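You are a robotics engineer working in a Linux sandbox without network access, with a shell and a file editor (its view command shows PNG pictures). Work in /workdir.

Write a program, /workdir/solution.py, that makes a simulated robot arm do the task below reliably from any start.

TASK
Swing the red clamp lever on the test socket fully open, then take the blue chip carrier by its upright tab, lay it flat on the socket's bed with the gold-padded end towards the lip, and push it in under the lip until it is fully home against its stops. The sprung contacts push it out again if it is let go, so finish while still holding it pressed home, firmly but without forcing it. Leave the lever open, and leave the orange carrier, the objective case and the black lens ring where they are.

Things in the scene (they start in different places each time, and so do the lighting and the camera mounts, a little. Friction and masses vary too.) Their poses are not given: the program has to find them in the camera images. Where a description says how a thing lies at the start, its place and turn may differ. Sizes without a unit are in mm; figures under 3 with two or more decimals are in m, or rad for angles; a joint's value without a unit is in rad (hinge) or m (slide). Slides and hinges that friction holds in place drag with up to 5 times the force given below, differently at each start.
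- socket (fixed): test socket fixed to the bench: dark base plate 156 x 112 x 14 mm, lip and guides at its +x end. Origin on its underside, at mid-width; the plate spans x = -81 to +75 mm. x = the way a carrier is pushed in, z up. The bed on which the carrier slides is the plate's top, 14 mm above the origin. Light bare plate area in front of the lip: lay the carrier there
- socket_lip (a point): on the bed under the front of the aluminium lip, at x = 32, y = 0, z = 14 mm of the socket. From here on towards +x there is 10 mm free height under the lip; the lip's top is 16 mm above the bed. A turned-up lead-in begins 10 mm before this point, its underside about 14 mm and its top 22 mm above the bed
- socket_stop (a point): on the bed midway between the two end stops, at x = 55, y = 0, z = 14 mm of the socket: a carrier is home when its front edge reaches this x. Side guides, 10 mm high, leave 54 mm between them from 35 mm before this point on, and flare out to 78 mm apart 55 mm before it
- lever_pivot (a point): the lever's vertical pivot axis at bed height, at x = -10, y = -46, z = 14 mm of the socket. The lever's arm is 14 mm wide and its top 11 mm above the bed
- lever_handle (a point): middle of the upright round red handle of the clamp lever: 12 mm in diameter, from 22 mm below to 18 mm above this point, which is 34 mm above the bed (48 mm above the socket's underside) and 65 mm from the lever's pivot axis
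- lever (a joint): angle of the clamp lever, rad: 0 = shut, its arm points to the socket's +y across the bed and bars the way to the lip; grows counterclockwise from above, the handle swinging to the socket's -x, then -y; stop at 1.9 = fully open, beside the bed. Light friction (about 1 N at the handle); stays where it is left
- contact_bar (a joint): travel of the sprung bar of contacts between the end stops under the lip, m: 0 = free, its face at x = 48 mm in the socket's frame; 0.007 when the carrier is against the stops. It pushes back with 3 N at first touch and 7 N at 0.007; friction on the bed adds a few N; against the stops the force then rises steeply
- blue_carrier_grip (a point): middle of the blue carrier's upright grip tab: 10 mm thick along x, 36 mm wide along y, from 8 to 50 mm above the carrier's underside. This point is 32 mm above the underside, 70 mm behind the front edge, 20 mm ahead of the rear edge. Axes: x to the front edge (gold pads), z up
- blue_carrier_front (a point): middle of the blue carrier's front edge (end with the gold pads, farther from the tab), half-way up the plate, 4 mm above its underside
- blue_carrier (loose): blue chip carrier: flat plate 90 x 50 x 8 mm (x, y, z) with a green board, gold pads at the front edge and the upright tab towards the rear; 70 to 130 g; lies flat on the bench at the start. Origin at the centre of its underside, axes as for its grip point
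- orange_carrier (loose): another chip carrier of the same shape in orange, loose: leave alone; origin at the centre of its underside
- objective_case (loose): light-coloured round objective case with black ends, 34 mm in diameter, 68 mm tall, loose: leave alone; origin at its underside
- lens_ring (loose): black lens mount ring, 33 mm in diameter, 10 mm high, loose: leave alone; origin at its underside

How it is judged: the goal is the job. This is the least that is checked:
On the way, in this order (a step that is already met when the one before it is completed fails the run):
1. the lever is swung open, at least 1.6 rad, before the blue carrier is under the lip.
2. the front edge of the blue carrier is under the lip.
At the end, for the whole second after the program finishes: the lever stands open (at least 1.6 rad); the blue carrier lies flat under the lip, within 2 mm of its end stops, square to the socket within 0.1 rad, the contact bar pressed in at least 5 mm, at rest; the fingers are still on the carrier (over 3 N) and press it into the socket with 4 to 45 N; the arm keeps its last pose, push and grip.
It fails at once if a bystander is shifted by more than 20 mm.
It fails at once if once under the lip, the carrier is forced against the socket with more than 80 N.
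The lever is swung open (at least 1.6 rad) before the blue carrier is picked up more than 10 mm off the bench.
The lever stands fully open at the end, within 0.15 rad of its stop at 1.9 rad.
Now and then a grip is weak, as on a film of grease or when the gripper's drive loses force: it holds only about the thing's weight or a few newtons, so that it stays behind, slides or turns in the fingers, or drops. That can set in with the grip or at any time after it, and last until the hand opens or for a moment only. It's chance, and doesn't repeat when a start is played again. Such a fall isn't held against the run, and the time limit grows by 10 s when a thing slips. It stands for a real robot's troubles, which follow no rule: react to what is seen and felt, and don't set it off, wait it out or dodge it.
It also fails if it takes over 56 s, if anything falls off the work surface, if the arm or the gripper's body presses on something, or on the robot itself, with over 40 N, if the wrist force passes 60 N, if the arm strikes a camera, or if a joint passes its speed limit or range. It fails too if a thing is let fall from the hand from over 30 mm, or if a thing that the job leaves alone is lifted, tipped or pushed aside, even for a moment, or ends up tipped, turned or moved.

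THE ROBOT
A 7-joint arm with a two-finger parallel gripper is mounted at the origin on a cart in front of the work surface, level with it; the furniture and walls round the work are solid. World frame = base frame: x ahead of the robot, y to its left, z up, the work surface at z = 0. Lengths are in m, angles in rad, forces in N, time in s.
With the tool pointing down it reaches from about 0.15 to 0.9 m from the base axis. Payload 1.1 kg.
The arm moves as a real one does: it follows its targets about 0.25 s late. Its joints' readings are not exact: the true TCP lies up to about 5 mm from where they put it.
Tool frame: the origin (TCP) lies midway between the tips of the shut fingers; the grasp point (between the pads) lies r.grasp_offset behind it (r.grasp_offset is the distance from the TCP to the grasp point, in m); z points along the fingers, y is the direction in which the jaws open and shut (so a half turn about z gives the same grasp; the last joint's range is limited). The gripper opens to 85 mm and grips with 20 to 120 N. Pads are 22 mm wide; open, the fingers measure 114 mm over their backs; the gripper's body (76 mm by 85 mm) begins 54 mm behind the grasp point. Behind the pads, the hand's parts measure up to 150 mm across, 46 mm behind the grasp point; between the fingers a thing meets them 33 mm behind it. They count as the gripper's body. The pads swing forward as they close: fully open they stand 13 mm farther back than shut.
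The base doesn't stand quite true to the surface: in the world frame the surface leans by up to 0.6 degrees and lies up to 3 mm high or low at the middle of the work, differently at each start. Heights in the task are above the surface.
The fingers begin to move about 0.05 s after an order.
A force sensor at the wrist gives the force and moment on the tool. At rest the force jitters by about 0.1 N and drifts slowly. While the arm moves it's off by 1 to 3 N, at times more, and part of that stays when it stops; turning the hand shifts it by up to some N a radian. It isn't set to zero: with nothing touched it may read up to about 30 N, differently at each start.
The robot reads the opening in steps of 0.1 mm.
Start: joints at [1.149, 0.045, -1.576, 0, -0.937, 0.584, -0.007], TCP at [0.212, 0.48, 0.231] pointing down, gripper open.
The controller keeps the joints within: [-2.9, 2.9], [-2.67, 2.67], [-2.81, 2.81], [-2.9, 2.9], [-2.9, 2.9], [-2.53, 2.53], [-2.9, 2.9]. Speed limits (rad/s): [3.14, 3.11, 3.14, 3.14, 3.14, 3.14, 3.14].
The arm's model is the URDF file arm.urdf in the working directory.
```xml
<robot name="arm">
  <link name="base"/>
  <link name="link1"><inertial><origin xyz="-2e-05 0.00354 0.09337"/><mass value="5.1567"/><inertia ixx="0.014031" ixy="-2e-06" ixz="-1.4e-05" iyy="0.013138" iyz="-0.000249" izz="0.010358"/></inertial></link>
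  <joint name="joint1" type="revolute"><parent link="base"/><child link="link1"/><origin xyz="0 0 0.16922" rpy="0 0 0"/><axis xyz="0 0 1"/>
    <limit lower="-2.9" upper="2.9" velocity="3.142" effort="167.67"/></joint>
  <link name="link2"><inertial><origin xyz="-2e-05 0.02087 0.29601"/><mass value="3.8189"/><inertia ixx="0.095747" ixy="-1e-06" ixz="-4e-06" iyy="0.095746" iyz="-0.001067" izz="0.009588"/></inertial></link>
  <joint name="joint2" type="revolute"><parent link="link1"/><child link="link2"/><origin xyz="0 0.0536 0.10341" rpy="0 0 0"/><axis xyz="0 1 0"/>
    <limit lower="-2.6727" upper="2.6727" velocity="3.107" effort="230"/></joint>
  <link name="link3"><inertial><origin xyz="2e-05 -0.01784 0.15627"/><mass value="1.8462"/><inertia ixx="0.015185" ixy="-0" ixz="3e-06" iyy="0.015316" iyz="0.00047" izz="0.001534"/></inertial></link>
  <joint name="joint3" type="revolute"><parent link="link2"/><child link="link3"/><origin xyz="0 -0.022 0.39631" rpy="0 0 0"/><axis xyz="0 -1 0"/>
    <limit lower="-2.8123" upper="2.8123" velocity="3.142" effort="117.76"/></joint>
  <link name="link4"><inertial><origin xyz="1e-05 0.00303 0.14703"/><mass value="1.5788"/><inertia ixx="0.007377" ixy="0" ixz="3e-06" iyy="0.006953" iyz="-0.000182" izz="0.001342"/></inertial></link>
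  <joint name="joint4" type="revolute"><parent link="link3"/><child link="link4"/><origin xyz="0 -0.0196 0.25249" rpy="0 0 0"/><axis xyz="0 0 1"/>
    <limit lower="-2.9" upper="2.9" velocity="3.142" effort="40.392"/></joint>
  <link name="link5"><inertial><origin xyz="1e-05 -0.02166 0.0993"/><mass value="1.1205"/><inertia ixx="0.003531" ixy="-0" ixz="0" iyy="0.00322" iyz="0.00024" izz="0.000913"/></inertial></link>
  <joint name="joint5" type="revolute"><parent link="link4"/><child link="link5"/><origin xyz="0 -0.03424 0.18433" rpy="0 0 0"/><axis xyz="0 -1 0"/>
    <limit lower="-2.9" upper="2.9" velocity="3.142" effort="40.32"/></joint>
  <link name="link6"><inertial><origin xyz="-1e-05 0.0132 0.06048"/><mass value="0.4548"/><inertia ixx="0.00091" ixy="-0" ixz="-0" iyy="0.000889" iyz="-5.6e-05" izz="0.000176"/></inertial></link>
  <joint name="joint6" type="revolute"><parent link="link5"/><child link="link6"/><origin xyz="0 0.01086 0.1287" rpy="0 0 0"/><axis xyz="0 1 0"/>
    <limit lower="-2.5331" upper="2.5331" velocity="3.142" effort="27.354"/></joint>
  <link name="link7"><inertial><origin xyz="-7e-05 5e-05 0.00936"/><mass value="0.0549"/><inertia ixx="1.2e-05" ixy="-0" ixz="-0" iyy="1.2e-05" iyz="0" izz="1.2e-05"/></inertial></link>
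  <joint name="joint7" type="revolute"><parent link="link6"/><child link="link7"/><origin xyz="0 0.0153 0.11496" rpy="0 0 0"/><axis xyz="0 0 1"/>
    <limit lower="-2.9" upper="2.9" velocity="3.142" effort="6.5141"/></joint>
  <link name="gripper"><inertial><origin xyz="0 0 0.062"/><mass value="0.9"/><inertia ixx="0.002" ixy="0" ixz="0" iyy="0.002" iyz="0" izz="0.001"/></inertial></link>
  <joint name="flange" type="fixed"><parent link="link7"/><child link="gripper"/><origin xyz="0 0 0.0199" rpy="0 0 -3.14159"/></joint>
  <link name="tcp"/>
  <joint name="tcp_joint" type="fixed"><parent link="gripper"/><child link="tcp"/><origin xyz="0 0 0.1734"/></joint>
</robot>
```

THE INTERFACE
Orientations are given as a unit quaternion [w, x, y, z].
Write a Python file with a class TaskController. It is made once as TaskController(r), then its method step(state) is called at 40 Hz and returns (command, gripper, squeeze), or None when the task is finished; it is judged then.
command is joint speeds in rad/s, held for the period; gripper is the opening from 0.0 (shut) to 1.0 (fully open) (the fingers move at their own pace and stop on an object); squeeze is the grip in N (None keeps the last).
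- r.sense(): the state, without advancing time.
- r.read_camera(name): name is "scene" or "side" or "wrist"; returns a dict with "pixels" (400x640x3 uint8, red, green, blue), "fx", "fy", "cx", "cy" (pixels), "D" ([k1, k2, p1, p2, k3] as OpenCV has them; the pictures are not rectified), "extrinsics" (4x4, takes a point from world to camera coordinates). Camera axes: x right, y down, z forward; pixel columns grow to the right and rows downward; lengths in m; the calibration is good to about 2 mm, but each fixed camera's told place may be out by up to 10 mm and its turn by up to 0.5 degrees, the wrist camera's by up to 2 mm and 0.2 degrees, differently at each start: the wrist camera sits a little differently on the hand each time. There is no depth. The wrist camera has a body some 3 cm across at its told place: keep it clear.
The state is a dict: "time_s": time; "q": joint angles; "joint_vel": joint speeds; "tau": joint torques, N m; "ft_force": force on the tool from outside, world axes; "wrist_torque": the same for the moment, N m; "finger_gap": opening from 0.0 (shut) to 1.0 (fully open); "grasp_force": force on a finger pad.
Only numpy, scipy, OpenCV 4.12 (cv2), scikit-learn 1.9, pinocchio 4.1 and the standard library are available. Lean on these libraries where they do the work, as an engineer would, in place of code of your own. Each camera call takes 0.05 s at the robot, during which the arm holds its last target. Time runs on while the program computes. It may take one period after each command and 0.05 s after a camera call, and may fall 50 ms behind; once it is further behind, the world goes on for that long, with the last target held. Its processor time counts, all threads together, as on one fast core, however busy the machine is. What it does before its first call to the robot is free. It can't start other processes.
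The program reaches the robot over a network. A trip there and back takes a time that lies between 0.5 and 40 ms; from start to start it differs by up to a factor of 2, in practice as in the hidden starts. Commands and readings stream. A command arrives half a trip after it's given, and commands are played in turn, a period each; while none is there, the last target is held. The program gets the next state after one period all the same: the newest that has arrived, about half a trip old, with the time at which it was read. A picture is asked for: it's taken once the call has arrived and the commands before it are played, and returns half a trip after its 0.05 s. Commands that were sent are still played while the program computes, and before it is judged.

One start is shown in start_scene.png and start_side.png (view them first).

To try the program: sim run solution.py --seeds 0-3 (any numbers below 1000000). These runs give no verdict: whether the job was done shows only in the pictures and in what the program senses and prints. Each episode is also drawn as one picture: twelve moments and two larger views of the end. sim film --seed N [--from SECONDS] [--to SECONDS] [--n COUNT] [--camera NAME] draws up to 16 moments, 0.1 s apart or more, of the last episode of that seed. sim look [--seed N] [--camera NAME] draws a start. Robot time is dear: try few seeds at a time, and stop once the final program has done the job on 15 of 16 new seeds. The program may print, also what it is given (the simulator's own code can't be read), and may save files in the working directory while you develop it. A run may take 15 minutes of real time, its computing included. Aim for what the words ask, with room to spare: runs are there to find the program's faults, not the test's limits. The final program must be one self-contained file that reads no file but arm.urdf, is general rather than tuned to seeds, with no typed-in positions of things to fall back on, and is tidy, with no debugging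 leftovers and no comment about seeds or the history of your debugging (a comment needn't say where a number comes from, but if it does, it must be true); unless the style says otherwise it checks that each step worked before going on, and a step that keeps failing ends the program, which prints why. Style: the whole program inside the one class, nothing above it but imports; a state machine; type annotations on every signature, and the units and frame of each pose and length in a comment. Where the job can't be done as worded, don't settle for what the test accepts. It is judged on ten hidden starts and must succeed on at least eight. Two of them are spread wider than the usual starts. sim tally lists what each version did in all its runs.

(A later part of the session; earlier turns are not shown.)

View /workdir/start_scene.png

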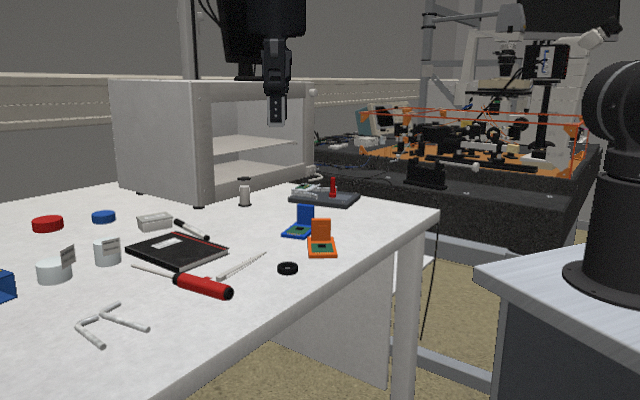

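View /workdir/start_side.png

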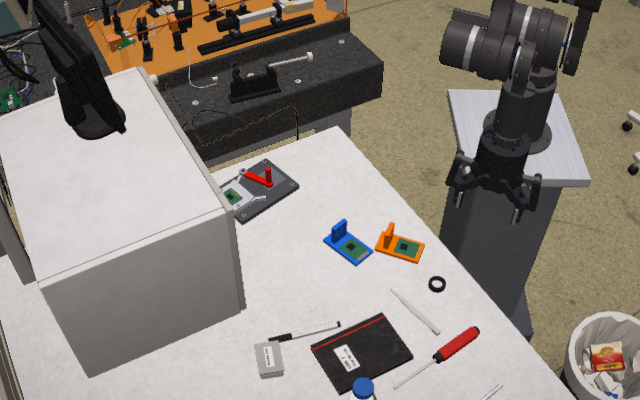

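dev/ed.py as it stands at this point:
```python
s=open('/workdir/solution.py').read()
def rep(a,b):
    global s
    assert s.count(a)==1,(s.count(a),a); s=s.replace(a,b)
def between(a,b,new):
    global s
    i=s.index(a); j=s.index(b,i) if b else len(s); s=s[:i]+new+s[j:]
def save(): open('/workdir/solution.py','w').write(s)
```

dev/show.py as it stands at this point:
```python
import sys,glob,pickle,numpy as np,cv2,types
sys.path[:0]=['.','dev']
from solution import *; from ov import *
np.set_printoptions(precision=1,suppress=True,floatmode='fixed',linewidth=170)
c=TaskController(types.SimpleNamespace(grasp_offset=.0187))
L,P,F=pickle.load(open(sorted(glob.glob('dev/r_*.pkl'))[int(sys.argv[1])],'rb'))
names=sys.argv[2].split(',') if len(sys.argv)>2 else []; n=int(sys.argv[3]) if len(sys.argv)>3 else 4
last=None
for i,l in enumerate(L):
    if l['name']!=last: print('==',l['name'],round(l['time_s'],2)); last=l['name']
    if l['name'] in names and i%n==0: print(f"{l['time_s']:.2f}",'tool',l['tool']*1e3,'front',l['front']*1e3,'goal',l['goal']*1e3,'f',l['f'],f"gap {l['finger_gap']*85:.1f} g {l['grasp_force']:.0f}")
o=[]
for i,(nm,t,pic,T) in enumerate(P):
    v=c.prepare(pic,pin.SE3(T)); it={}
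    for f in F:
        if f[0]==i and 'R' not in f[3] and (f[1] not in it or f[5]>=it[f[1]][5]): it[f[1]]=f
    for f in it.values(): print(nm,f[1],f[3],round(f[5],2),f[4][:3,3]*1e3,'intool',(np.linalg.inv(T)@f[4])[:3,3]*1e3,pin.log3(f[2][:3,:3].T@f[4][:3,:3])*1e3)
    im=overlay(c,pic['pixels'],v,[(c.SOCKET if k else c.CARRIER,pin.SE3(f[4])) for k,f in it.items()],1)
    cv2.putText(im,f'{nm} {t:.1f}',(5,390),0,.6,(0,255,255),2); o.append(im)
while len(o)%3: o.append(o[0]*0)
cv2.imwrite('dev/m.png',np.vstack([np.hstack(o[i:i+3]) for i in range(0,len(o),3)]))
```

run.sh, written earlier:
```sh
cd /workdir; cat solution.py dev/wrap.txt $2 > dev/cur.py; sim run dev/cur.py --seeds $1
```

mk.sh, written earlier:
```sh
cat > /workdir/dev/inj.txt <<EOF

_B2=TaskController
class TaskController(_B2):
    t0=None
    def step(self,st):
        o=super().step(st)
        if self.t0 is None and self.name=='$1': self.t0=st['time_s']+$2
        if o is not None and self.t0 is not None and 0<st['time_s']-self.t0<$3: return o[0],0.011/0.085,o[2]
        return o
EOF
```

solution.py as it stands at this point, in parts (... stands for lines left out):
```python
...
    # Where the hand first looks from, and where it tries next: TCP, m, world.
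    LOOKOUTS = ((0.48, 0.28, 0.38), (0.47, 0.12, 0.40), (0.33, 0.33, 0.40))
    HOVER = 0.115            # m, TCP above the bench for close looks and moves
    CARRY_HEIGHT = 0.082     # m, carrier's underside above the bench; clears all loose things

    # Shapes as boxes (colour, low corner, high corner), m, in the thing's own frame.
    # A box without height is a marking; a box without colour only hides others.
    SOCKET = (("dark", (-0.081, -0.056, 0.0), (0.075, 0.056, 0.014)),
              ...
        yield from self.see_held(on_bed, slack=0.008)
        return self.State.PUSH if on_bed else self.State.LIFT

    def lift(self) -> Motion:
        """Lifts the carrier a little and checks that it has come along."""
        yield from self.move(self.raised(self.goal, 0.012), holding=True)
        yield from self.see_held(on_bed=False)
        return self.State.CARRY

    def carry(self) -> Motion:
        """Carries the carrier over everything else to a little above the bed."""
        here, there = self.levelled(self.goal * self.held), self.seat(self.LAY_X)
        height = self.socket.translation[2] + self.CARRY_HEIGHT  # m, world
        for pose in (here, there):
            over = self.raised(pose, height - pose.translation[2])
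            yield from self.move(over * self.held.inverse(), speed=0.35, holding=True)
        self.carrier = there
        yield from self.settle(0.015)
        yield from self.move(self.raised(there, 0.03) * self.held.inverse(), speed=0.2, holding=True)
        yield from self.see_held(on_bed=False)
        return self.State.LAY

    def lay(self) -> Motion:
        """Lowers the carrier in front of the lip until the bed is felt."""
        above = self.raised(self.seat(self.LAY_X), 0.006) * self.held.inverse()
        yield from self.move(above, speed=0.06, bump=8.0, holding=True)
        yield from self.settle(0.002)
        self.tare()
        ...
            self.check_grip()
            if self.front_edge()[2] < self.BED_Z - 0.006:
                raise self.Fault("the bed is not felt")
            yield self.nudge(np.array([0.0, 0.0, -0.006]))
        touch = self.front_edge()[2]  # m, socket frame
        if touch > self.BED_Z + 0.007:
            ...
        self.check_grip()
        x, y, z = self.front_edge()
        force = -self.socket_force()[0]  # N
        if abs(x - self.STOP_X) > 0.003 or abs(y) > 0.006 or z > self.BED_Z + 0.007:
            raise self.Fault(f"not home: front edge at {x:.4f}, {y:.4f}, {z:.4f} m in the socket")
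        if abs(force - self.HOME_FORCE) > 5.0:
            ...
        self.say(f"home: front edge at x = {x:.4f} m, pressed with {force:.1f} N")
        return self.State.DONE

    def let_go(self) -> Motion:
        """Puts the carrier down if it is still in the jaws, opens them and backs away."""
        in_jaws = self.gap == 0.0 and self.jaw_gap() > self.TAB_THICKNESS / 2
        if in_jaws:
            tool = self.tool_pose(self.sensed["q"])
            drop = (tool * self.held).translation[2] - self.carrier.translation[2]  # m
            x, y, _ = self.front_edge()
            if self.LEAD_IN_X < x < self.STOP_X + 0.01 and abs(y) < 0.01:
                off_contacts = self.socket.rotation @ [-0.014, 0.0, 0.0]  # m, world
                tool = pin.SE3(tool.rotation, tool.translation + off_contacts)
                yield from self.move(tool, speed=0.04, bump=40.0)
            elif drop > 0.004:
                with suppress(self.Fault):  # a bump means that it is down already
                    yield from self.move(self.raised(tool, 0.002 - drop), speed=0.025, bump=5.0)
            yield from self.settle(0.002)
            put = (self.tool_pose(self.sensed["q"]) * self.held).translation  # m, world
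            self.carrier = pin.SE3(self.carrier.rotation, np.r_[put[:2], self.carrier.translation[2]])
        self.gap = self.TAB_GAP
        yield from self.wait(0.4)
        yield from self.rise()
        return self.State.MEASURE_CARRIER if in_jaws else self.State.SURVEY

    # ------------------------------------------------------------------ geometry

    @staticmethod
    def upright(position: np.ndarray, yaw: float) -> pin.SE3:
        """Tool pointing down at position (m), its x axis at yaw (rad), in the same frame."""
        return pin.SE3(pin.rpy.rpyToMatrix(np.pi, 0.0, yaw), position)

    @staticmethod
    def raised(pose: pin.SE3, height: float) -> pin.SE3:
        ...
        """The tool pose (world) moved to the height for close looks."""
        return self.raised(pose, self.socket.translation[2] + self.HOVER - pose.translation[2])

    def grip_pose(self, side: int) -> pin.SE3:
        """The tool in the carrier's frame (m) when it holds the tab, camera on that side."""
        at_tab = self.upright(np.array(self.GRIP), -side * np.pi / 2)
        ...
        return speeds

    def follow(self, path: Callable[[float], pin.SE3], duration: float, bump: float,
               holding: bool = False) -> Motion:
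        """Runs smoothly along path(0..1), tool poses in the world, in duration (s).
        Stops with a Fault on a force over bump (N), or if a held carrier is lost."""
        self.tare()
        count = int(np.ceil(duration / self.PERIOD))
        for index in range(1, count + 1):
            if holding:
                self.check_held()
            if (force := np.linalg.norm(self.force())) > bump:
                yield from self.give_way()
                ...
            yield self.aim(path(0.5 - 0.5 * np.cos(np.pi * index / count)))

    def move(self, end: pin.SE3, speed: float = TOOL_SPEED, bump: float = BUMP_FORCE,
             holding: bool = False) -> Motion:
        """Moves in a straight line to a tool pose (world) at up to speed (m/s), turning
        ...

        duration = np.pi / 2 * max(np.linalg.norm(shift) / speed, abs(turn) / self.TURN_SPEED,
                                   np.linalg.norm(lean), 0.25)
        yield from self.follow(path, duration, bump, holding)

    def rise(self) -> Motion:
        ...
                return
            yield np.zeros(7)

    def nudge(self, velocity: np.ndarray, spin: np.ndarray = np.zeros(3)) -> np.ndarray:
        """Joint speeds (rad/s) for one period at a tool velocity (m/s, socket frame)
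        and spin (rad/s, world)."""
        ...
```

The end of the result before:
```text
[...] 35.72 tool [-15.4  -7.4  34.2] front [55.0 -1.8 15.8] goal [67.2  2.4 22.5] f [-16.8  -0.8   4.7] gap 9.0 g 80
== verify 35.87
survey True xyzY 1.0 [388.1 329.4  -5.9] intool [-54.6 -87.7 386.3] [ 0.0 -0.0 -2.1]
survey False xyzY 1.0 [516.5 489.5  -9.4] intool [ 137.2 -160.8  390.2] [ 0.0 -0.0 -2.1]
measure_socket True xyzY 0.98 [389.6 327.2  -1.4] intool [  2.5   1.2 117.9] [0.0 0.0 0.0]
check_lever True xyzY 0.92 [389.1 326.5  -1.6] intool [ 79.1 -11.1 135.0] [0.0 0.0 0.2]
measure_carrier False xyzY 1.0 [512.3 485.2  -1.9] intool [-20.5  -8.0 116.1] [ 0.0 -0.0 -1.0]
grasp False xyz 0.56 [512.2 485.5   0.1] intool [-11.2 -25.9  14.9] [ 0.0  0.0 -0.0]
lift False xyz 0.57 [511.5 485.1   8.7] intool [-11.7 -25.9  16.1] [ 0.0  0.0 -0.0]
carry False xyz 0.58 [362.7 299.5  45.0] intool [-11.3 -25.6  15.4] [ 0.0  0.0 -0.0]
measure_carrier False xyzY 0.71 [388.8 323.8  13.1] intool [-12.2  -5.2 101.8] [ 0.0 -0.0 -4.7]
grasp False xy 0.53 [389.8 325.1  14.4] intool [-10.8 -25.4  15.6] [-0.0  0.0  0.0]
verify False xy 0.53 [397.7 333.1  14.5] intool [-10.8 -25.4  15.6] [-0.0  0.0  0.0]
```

View /workdir/dev/m0.png

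View /workdir/dev/m1.png

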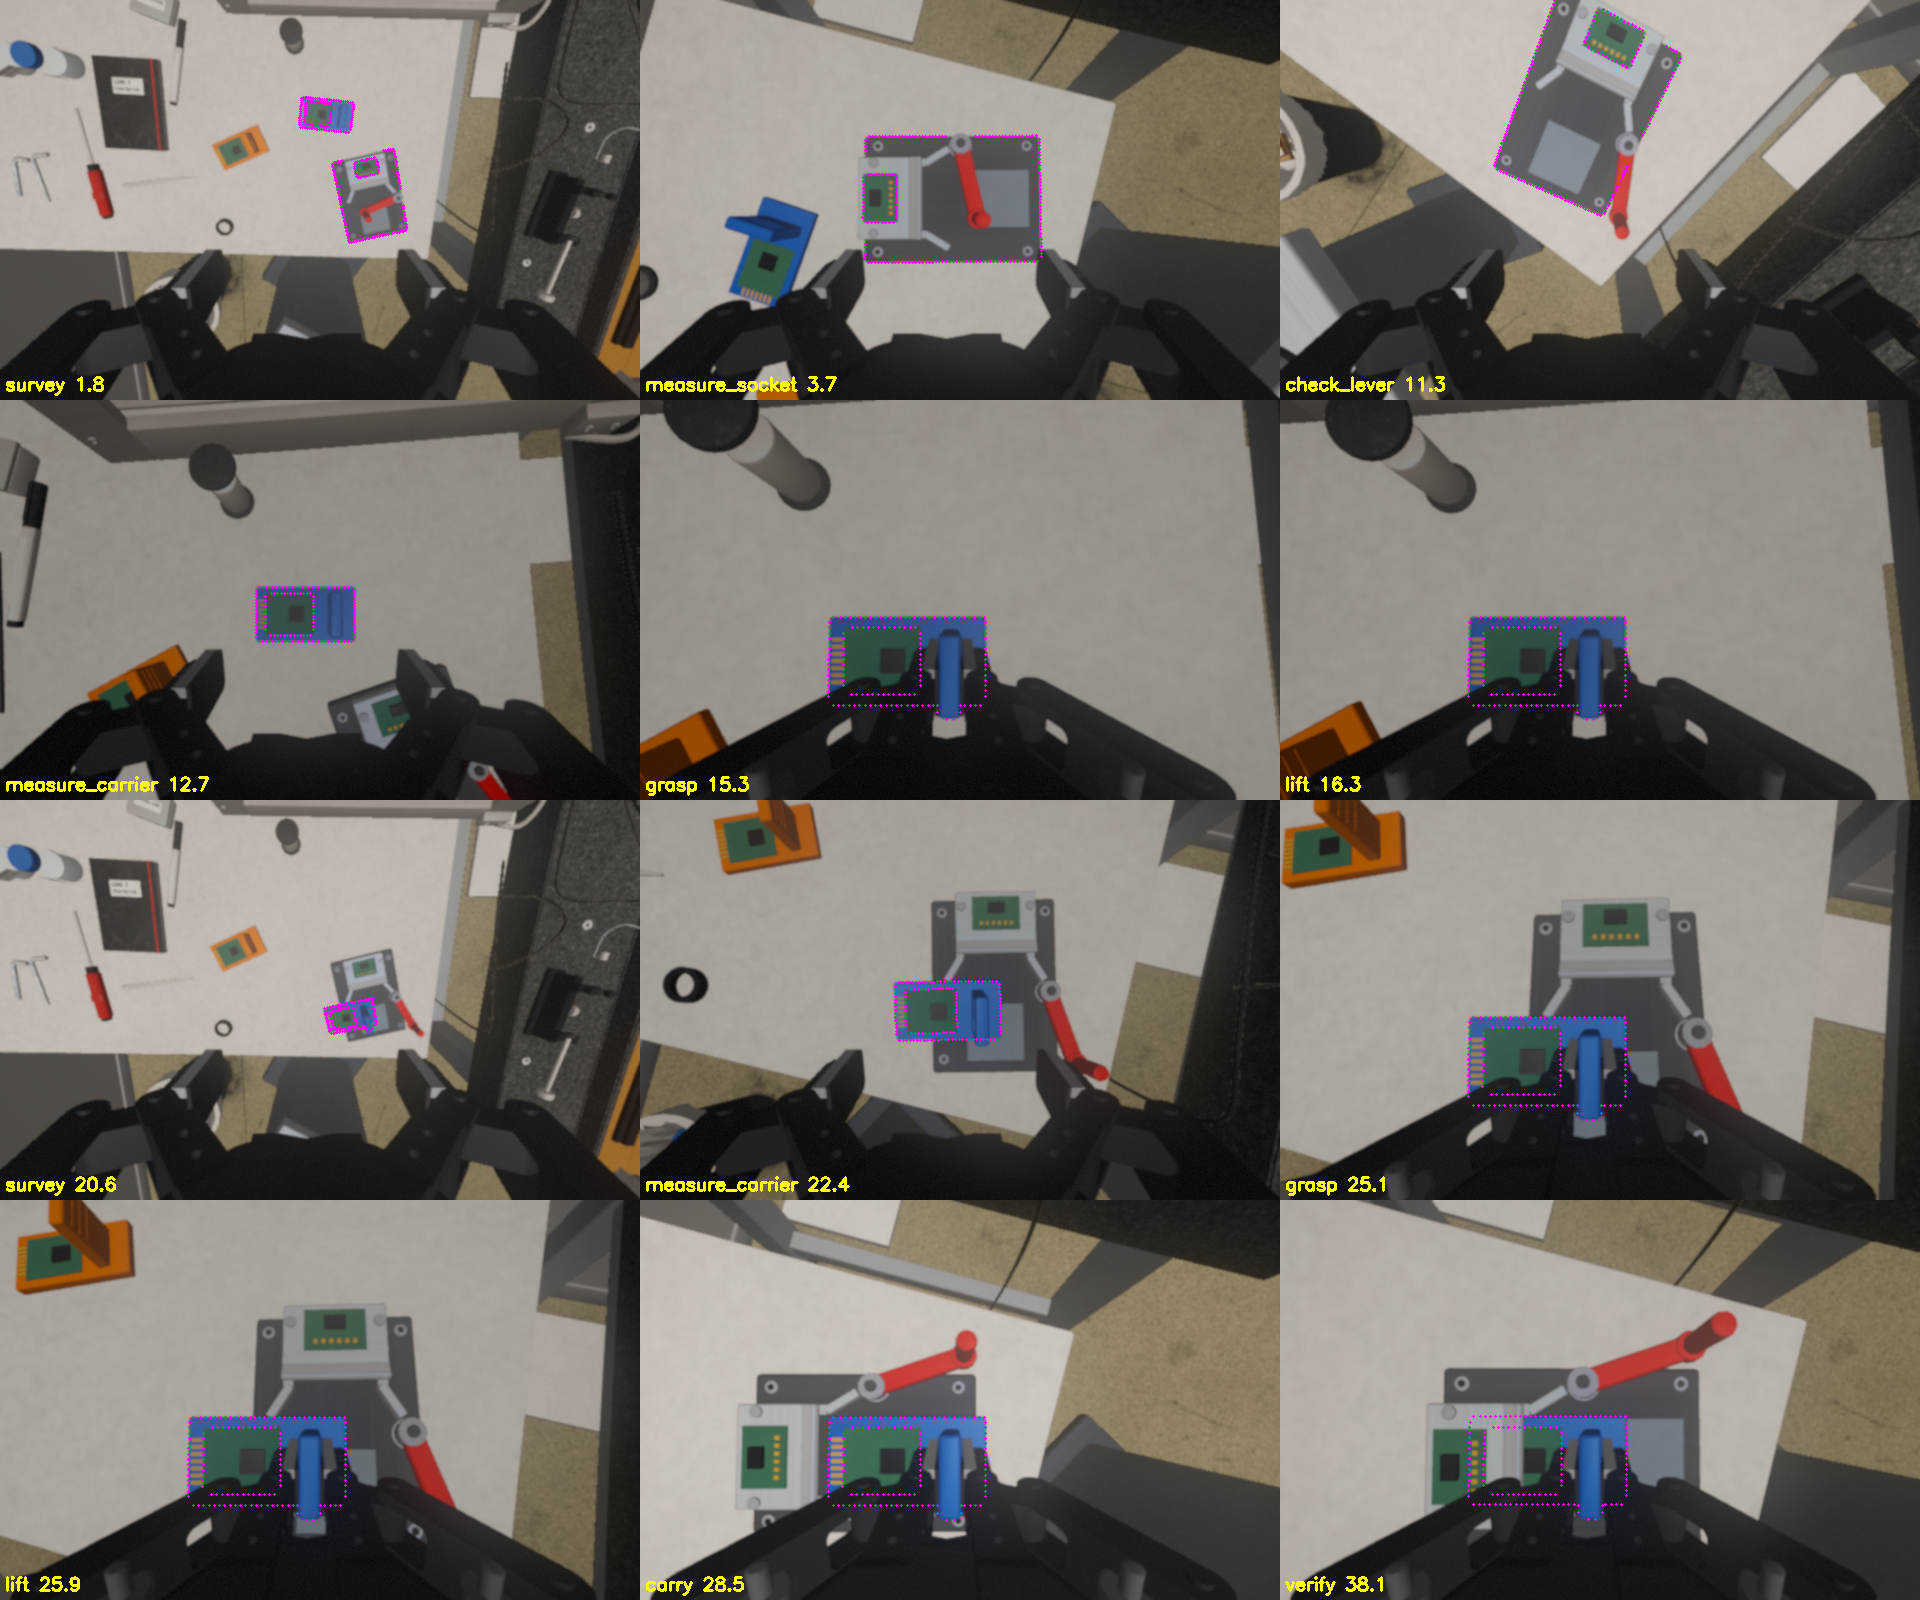

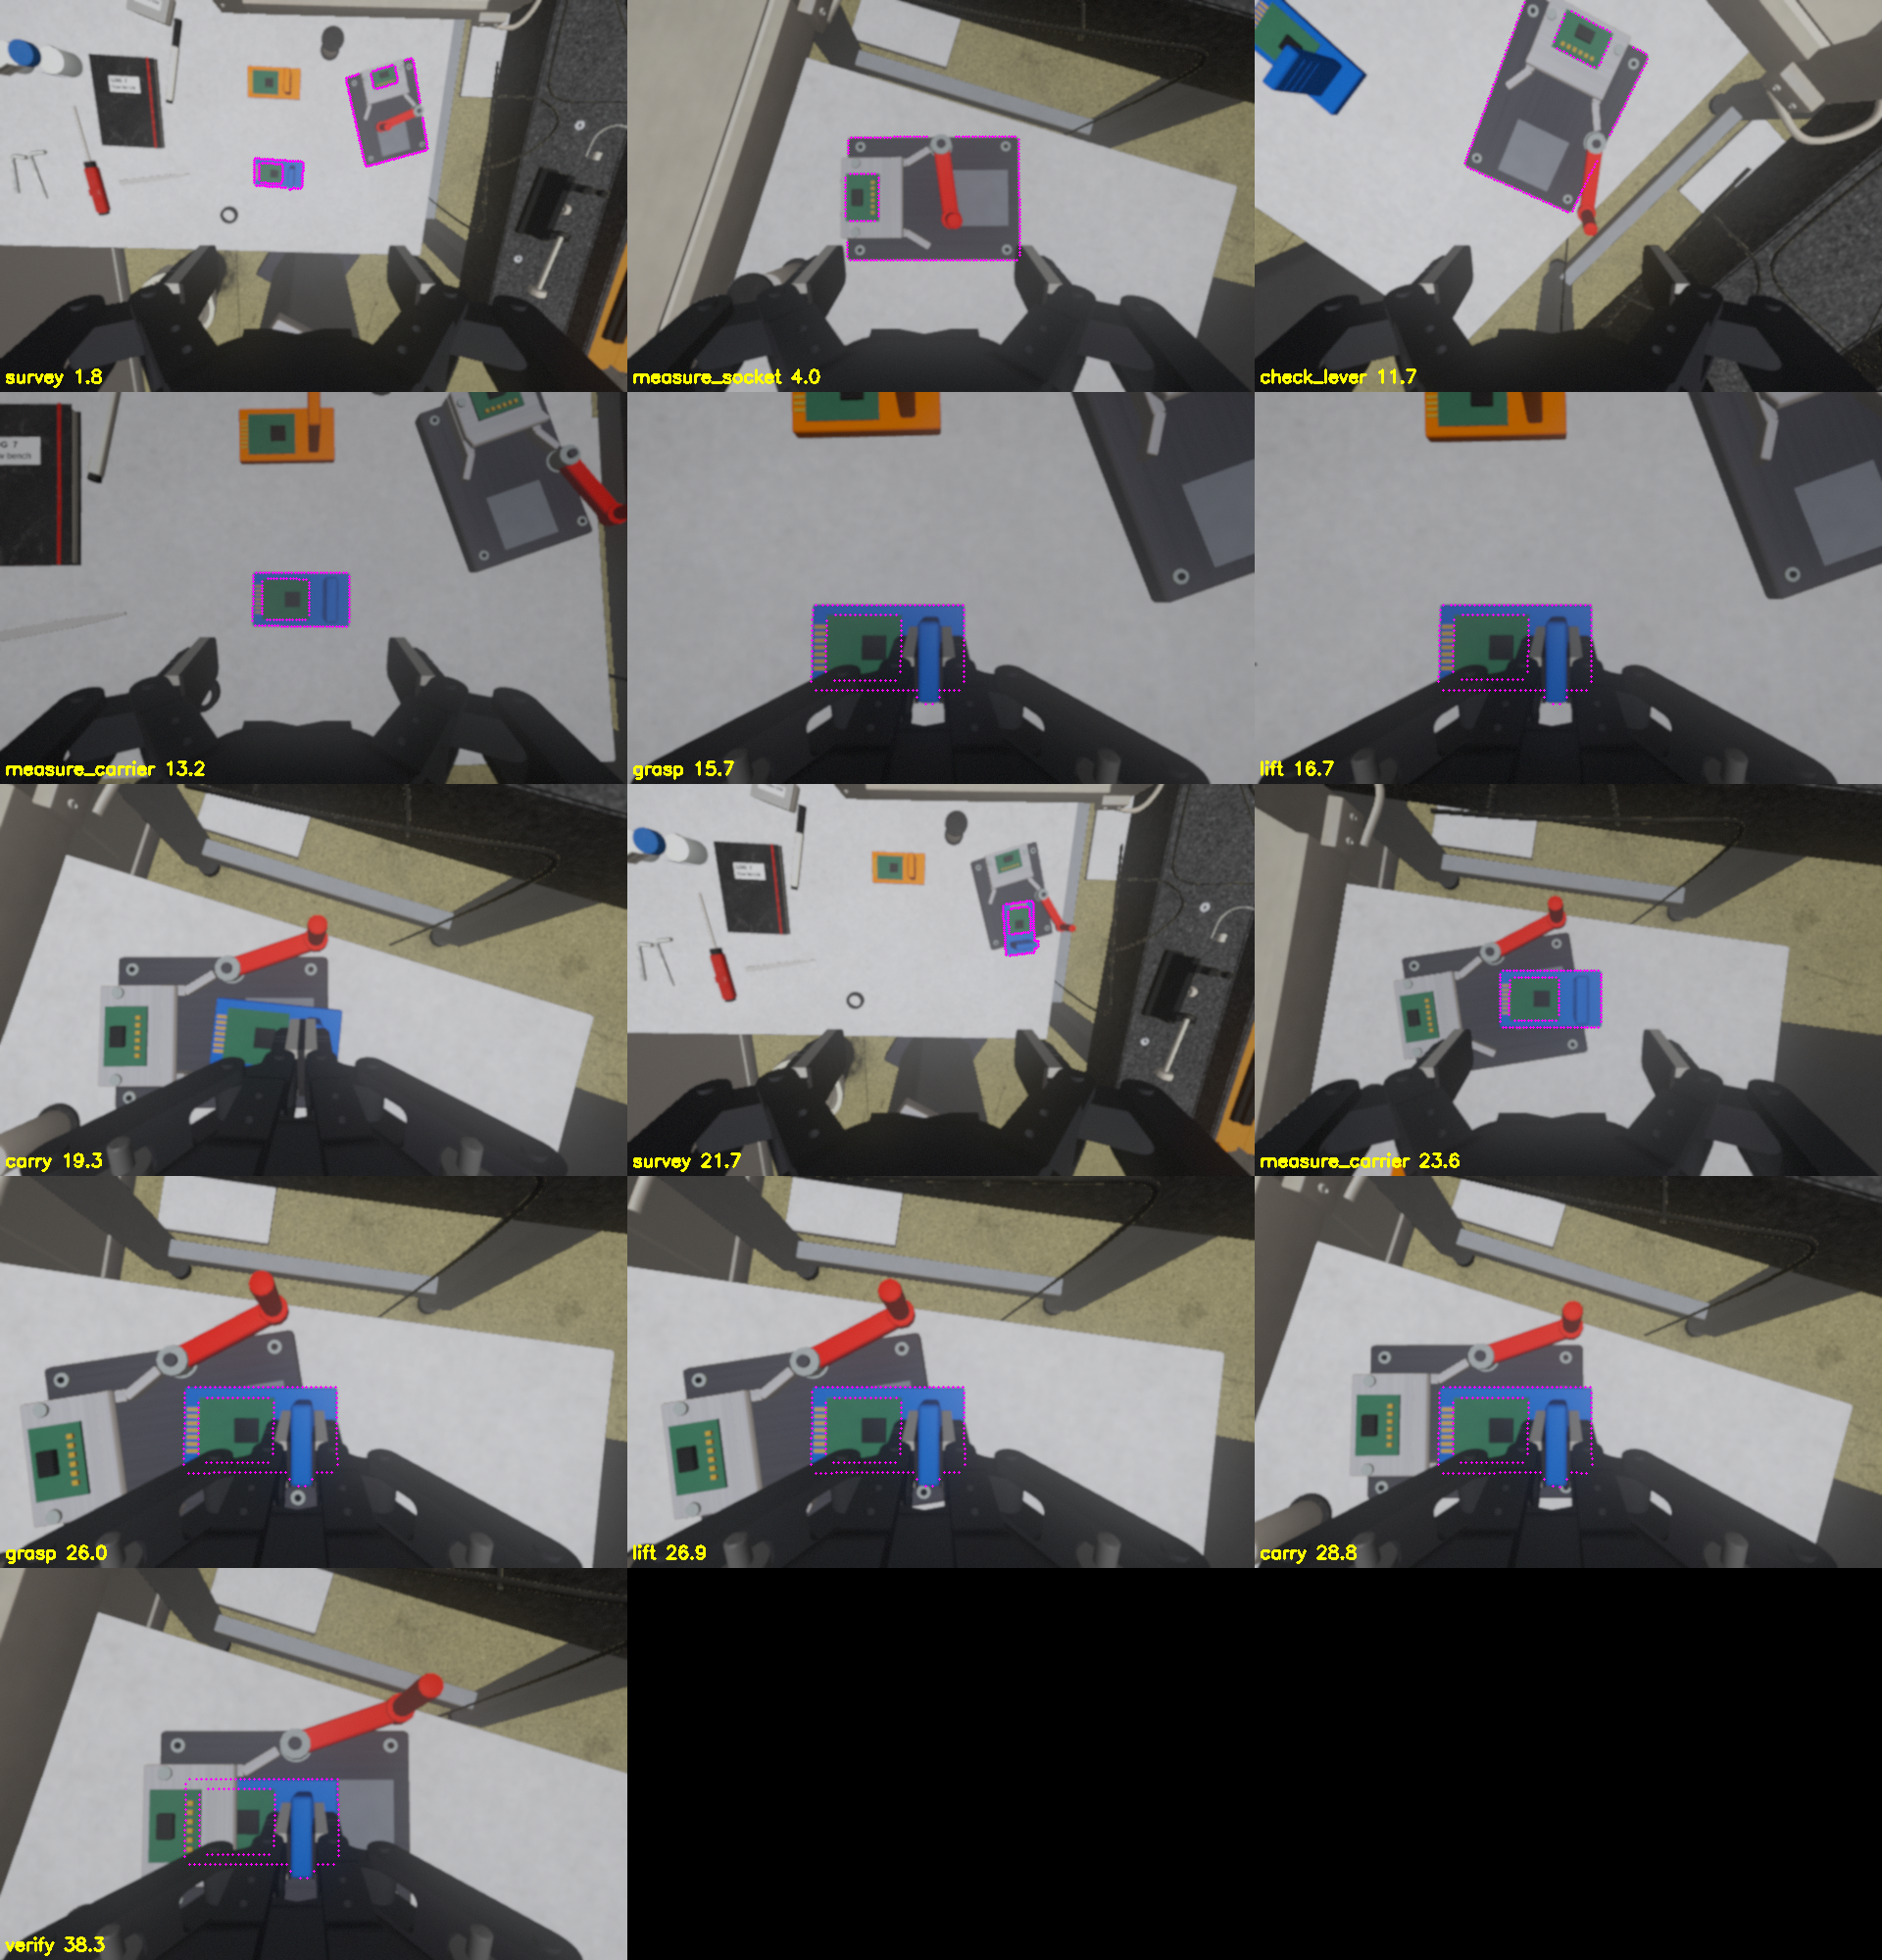

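```bash
cd /workdir; python3 - <<'E'
import sys; sys.path.insert(0,'dev')
from ed import *
between("    def lift(","    def lay(",'''    def lift(self) -> Motion:
        """Lifts the carrier a little, then fully, checking each time that it has come along."""
        yield from self.move(self.raised(self.goal, 0.012), check=self.check_grip)
        yield from self.see_held(on_bed=False)
        yield from self.move(self.aloft(self.goal * self.held), speed=0.2, check=self.check_grip)
        yield from self.see_held(on_bed=False)
        return self.State.CARRY

    def carry(self) -> Motion:
        """Carries the carrier over everything else and down towards the bed. A grip that
        weakens on the way is dealt with there, where the carrier can be put down."""
        yield from self.move(self.aloft(self.seat(self.LAY_X)), speed=0.25, check=self.check_held)
        self.carrier = self.seat(self.LAY_X)
        yield from self.settle(0.015)
        above = self.raised(self.carrier, self.MAX_SAG) * self.held.inverse()
        yield from self.move(above, speed=0.15, check=self.check_held)
        yield from self.see_held(on_bed=False)
        return self.State.LAY

''')
rep("speed=0.06, bump=8.0, holding=True","speed=0.06, bump=8.0, check=self.check_held")
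rep('''clears all loose things
''','''clears all loose things
    MAX_SAG = 0.038          # m, more than the carrier can slide down and still be in the jaws
''')
rep('''    def grip_pose(''','''    def aloft(self, carrier: pin.SE3) -> pin.SE3:
        """The tool (world) holding the carrier level at carrying height over a pose (world)."""
        height = self.socket.translation[2] + self.CARRY_HEIGHT - carrier.translation[2]  # m
        return self.raised(self.levelled(carrier), height) * self.held.inverse()

    def grip_pose(''')
rep('''               holding: bool = False) -> Motion:
        """Runs''','''               check: Callable[[], None] | None = None) -> Motion:
        """Runs''')
rep("or if a held carrier is lost.","or when check raises one.")
rep("            if holding:\n                self.check_held()","            if check is not None:\n                check()")
rep("             holding: bool = False) -> Motion:","             check: Callable[[], None] | None = None) -> Motion:")
rep("duration, bump, holding)","duration, bump, check)")
rep("abs(x - self.STOP_X) > 0.003","abs(x - self.STOP_X) > 0.002")
between("    def let_go(","    # ------------------------------------------------------------------ geometry",'''    def let_go(self) -> Motion:
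        """Puts the carrier down if it is still in the jaws, opens them and backs away."""
        in_jaws = self.gap == 0.0 and self.jaw_gap() > self.TAB_THICKNESS / 2
        if in_jaws:
            yield from self.put_down()
        self.gap = self.TAB_GAP
        yield from self.wait(0.4)
        yield from self.rise()
        return self.State.MEASURE_CARRIER if in_jaws else self.State.SURVEY

    def put_down(self) -> Motion:
        """Brings the held carrier to where it will neither fall nor be flung out by the contacts."""
        tool = self.tool_pose(self.sensed["q"])
        rest = self.carrier.translation[2]  # m, world
        height = (tool * self.held).translation[2] - rest  # m
        x, y, _ = self.front_edge()
        if self.LEAD_IN_X < x < self.STOP_X + 0.01 and abs(y) < 0.01 and height < 0.01:
            back = self.socket.rotation @ [-0.014, 0.0, 0.0]  # m, world
            yield from self.move(pin.SE3(tool.rotation, tool.translation + back), speed=0.04, bump=35.0)
        elif height > 0.004:
            with suppress(self.Fault):  # a bump means that it is down already
                if height > self.MAX_SAG:
                    yield from self.move(self.raised(tool, self.MAX_SAG - height), speed=0.15)
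                yield from self.move(self.raised(tool, 0.002 - height), speed=0.03, bump=5.0)
        yield from self.settle(0.002)
        put = (self.tool_pose(self.sensed["q"]) * self.held).translation  # m, world
        self.carrier = pin.SE3(self.carrier.rotation, np.r_[put[:2], rest])

''')
rep("def nudge(self, velocity: np.ndarray, spin: np.ndarray = np.zeros(3))","def nudge(self, velocity: np.ndarray, spin: np.ndarray)")
rep("self.nudge(np.array([0.0, 0.0, -0.006]))","self.nudge(np.array([0.0, 0.0, -0.006]), np.zeros(3))")
save()
E
bash dev/mk.sh lift 0.1 0.62;  echo '    def check_grip(self): self.check_held()' >> dev/inj.txt; bash dev/run.sh 69 dev/inj.txt
bash dev/mk.sh carry 0.5 0.11; echo '    def grasp_cost(self,side): return side' >> dev/inj.txt; bash dev/run.sh 26 dev/inj.txt; python3 dev/show.py -1 let_go 6
```

View /workdir/dev/m.png

```text
seed 69: ran (36.83 s, 1.21 s of it while the program computed)
  peaks (forces smoothed over 0.04 s; joint_speed as a share of its limit): {'wrist_N': 22.56, 'joint_speed': 0.73}
  printed:
    [  3.8 s] socket at [ 0.5298  0.2364 -0.0035] m, lever at 0.17 rad
    [ 11.5 s] lever open at 1.89 rad
    [ 12.9 s] carrier at [ 0.6067  0.3722 -0.0021] m, tilt 0.00 rad
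    [ 16.5 s] LIFT failed: the carrier slid 8 mm and turned 0.01 rad
    [ 18.8 s] carrier at [ 0.6086  0.3731 -0.0009] m, tilt 0.00 rad
    [ 27.9 s] laid down, front edge at [ 0.0072 -0.0002  0.0166] m in the socket
    [ 35.5 s] home: front edge at x = 0.0547 m, pressed with 16.0 N
seed 69 drawn, picture: /workdir/pics/film_15_69.png
1 run
seed 26: ran (57.0 s, 1.51 s of it while the program computed)
  peaks (forces smoothed over 0.04 s; joint_speed as a share of its limit): {'wrist_N': 24.66, 'joint_speed': 0.8}
  printed:
    [  3.9 s] socket at [ 0.4394  0.191  -0.0055] m, lever at 0.23 rad
    [ 12.8 s] lever open at 1.90 rad
    [ 16.0 s] carrier at [ 0.4242  0.3642 -0.0047] m, tilt 0.00 rad
    [ 19.8 s] LIFT failed: bumped into something with 19 N
    [ 22.4 s] carrier at [ 0.4246  0.3615 -0.0046] m, tilt 0.00 rad
    [ 27.6 s] CARRY failed: the jaws are not on the tab (gap 5.1 mm)
    [ 31.3 s] MEASURE_CARRIER failed: no carrier to grasp (match 0.38, tilt 0.00)
    [ 35.8 s] socket at [ 0.4396  0.191  -0.0055] m, lever at 1.91 rad
    [ 39.2 s] carrier at [ 0.3996  0.3772 -0.0045] m, tilt 0.00 rad
    [ 49.8 s] laid down, front edge at [ 0.007  -0.0011  0.0163] m in the socket
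    [ 55.6 s] home: front edge at x = 0.0554 m, pressed with 16.9 N
seed 26 drawn, picture: /workdir/pics/film_16_26.png
1 run
== survey 0.0
== measure_socket 1.73
== swing_lever 3.83
== check_lever 11.51
== measure_carrier 12.71
== grasp 15.96
== lift 19.04
== let_go 19.83
19.96 tool [103.4 114.1  20.4] front [ 88.4 182.3   3.9] goal [ 87.5 182.1   1.8] f [ -2.1  -5.3 -25.3] gap 9.0 g 78
20.11 tool [103.5 114.1  20.2] front [ 88.4 182.3   3.7] goal [ 87.5 182.1   1.8] f [ -2.5  -3.9 -19.3] gap 9.0 g 78
20.26 tool [103.5 114.1  20.2] front [ 88.4 182.3   3.7] goal [ 87.5 182.1   1.8] f [ -2.7  -3.5 -17.4] gap 9.0 g 79
20.41 tool [103.9 114.0  19.6] front [ 88.9 182.2   3.1] goal [ 87.5 182.1   1.8] f [ -2.1  -5.1 -24.3] gap 18.5 g 0
20.56 tool [103.7 114.0  19.1] front [ 88.6 182.2   2.6] goal [ 87.5 182.1   1.8] f [ -2.1  -5.1 -24.0] gap 32.0 g 0
20.71 tool [103.7 114.0  19.0] front [ 88.6 182.2   2.5] goal [ 87.5 182.1   3.3] f [-0.0 -0.0 -0.0] gap 32.0 g 0
20.86 tool [103.7 113.8  19.0] front [ 88.6 182.0   2.5] goal [ 87.5 182.1  24.3] f [ 0.1 -0.0 -0.1] gap 32.0 g 0
21.01 tool [101.2 113.7  24.7] front [ 86.0 181.9   8.3] goal [ 87.5 182.1  59.3] f [-0.1 -0.2 -0.9] gap 32.0 g 0
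21.16 tool [102.6 113.5  51.7] front [ 87.5 181.7  35.2] goal [ 87.5 182.1  89.3] f [-0.2  0.3 -0.2] gap 32.0 g 0
== measure_carrier 21.31
== grasp 22.38
== lift 24.97
== carry 26.9
== let_go 27.63
27.68 tool [ 98.5 109.6 104.1] front [ 72.8 174.0  84.9] goal [ 56.6 165.4  79.8] f [-0.6  0.1 -0.4] gap 0.2 g 0
27.83 tool [ 94.0 107.5 103.6] front [ 62.6 169.4  84.3] goal [ 64.9 170.0  62.5] f [ 0.1 -0.3 -0.5] gap 0.0 g 0
27.98 tool [ 95.4 107.4  97.0] front [ 63.8 169.2  77.5] goal [ 74.2 174.6  43.6] f [-0.4  0.0  0.1] gap 0.0 g 0
28.13 tool [ 96.9 108.6  78.9] front [ 68.5 171.9  59.3] goal [ 76.5 175.7  38.9] f [ 0.2  0.3 -0.5] gap 0.0 g 0
28.28 tool [ 96.6 109.8  64.4] front [ 71.1 174.4  45.1] goal [ 76.5 175.7  38.0] f [-0.6  1.3 -0.1] gap 0.0 g 0
28.43 tool [ 98.9 110.1  60.0] front [ 74.7 175.2  40.7] goal [ 76.5 175.7  36.0] f [-0.9  1.1 -0.1] gap 0.0 g 0
28.58 tool [100.2 110.2  58.0] front [ 76.5 175.5  38.7] goal [ 76.5 175.7  33.2] f [-0.4  1.1  0.1] gap 0.0 g 0
28.73 tool [101.0 110.3  55.6] front [ 77.5 175.6  36.3] goal [ 76.5 175.7  29.5] f [-0.8  1.0  0.0] gap 0.0 g 0
28.88 tool [102.0 110.3  52.9] front [ 78.6 175.7  33.6] goal [ 76.5 175.7  25.4] f [-0.7  0.9  0.0] gap 0.0 g 0
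29.03 tool [103.0 110.4  49.7] front [ 79.6 175.7  30.3] goal [ 76.5 175.7  21.0] f [-0.6  1.1  0.1] gap 0.0 g 0
29.18 tool [102.8 110.4  47.7] front [ 79.5 175.7  28.3] goal [ 79.5 176.0  30.9] f [ 0.2  1.5 19.3] gap -0.0 g 10
29.33 tool [102.9 110.4  47.7] front [ 79.5 175.7  28.4] goal [ 79.5 176.0  30.9] f [-0.8  1.4 18.4] gap -0.0 g 9
29.48 tool [103.4 110.1  48.0] front [ 80.0 175.5  28.6] goal [ 79.5 176.0  30.9] f [ 1.2 -3.7 16.7] gap 5.9 g 8
29.63 tool [103.6 110.1  48.1] front [ 80.3 175.4  28.7] goal [ 79.5 176.0  30.9] f [ 0.0 -0.9  4.8] gap 28.1 g 2
29.78 tool [103.6 110.1  48.0] front [ 80.2 175.5  28.7] goal [ 79.5 176.0  31.5] f [0.0 0.0 0.0] gap 32.0 g 1
29.93 tool [103.7 110.1  48.4] front [ 80.3 175.5  29.0] goal [ 79.5 176.0  54.4] f [-0.0  0.6 -2.5] gap 32.0 g 0
30.08 tool [101.3 110.2  58.3] front [ 77.9 175.6  39.1] goal [ 79.5 176.0  87.2] f [-0.3  1.0 -3.2] gap 32.0 g 0
== measure_carrier 30.21
== survey 31.26
== measure_socket 33.67
== measure_carrier 35.79
== grasp 39.12
== lift 41.71
== carry 43.65
== lay 47.62
== push 49.81
== verify 55.33
survey True xyzY 1.0 [434.6 193.9  -7.3] intool [-83.0  52.8 387.6] [0.0 0.0 0.9]
survey False xyzY 1.0 [418.9 364.6 -10.0] intool [ -10.1 -102.5  390.4] [ 0.0 -0.0 -0.4]
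measure_socket True xyzY 0.97 [439.4 191.0  -5.5] intool [ -4.8   0.8 118.3] [0.0 0.0 0.2]
check_lever True xyzY 0.91 [437.9 191.8  -4.9] intool [ 79.6 -14.7 134.3] [0.0 0.0 0.4]
measure_carrier False xyzY 1.0 [424.2 364.2  -4.7] intool [-17.5  -1.4 114.8] [0.0 0.0 3.9]
grasp False xyz 0.6 [423.6 362.6  -3.0] intool [-10.2  24.2  15.9] [0.0 0.0 0.0]
measure_carrier False xyzY 1.0 [424.6 361.5  -4.6] intool [-14.7   2.9 115.7] [ 0.0  0.0 89.1]
grasp False xyz 0.6 [425.5 361.0  -4.0] intool [-10.4  24.3  16.6] [-0.0  0.0 -0.0]
lift False xyz 0.6 [424.8 360.3   4.8] intool [-10.4  24.5  17.4] [-0.0  0.0  0.0]
lift False xyz 0.6 [425.6 360.6  75.8] intool [-10.7  24.2  17.0] [-0.0  0.0  0.0]
measure_carrier False xyzY 0.38 [434.8 370.0  -6.9] intool [-31.3   2.8 112.9] [  0.0   0.0 358.6]
survey False xyzY 1.0 [394.1 377.1 -10.0] intool [ -28.7 -126.1  389.9] [0.0 0.0 1.2]
measure_socket True xyzY 0.94 [439.6 191.0  -5.5] intool [ -0.4  -0.9 121.5] [ 0.0 -0.0 -0.5]
measure_carrier False xyzY 1.0 [399.6 377.2  -4.5] intool [-16.5   0.1 113.9] [0.0 0.0 0.8]
grasp False xyz 0.6 [400.8 377.2  -4.3] intool [-10.4  24.5  16.9] [0.0 0.0 0.0]
lift False xyz 0.6 [400.5 376.3   5.1] intool [-10.3  24.5  17.4] [0.0 0.0 0.0]
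lift False xyz 0.6 [401.0 376.5  75.6] intool [-10.7  24.3  17.1] [0.0 0.0 0.0]
carry False xyz 0.61 [410.6 165.4  49.0] intool [-10.0  24.3  16.3] [ 0.0  0.0 -0.0]
verify False xy 0.51 [447.2 197.9  10.6] intool [-10.3  24.2  16.3] [ 0.0  0.0 -0.0]
```

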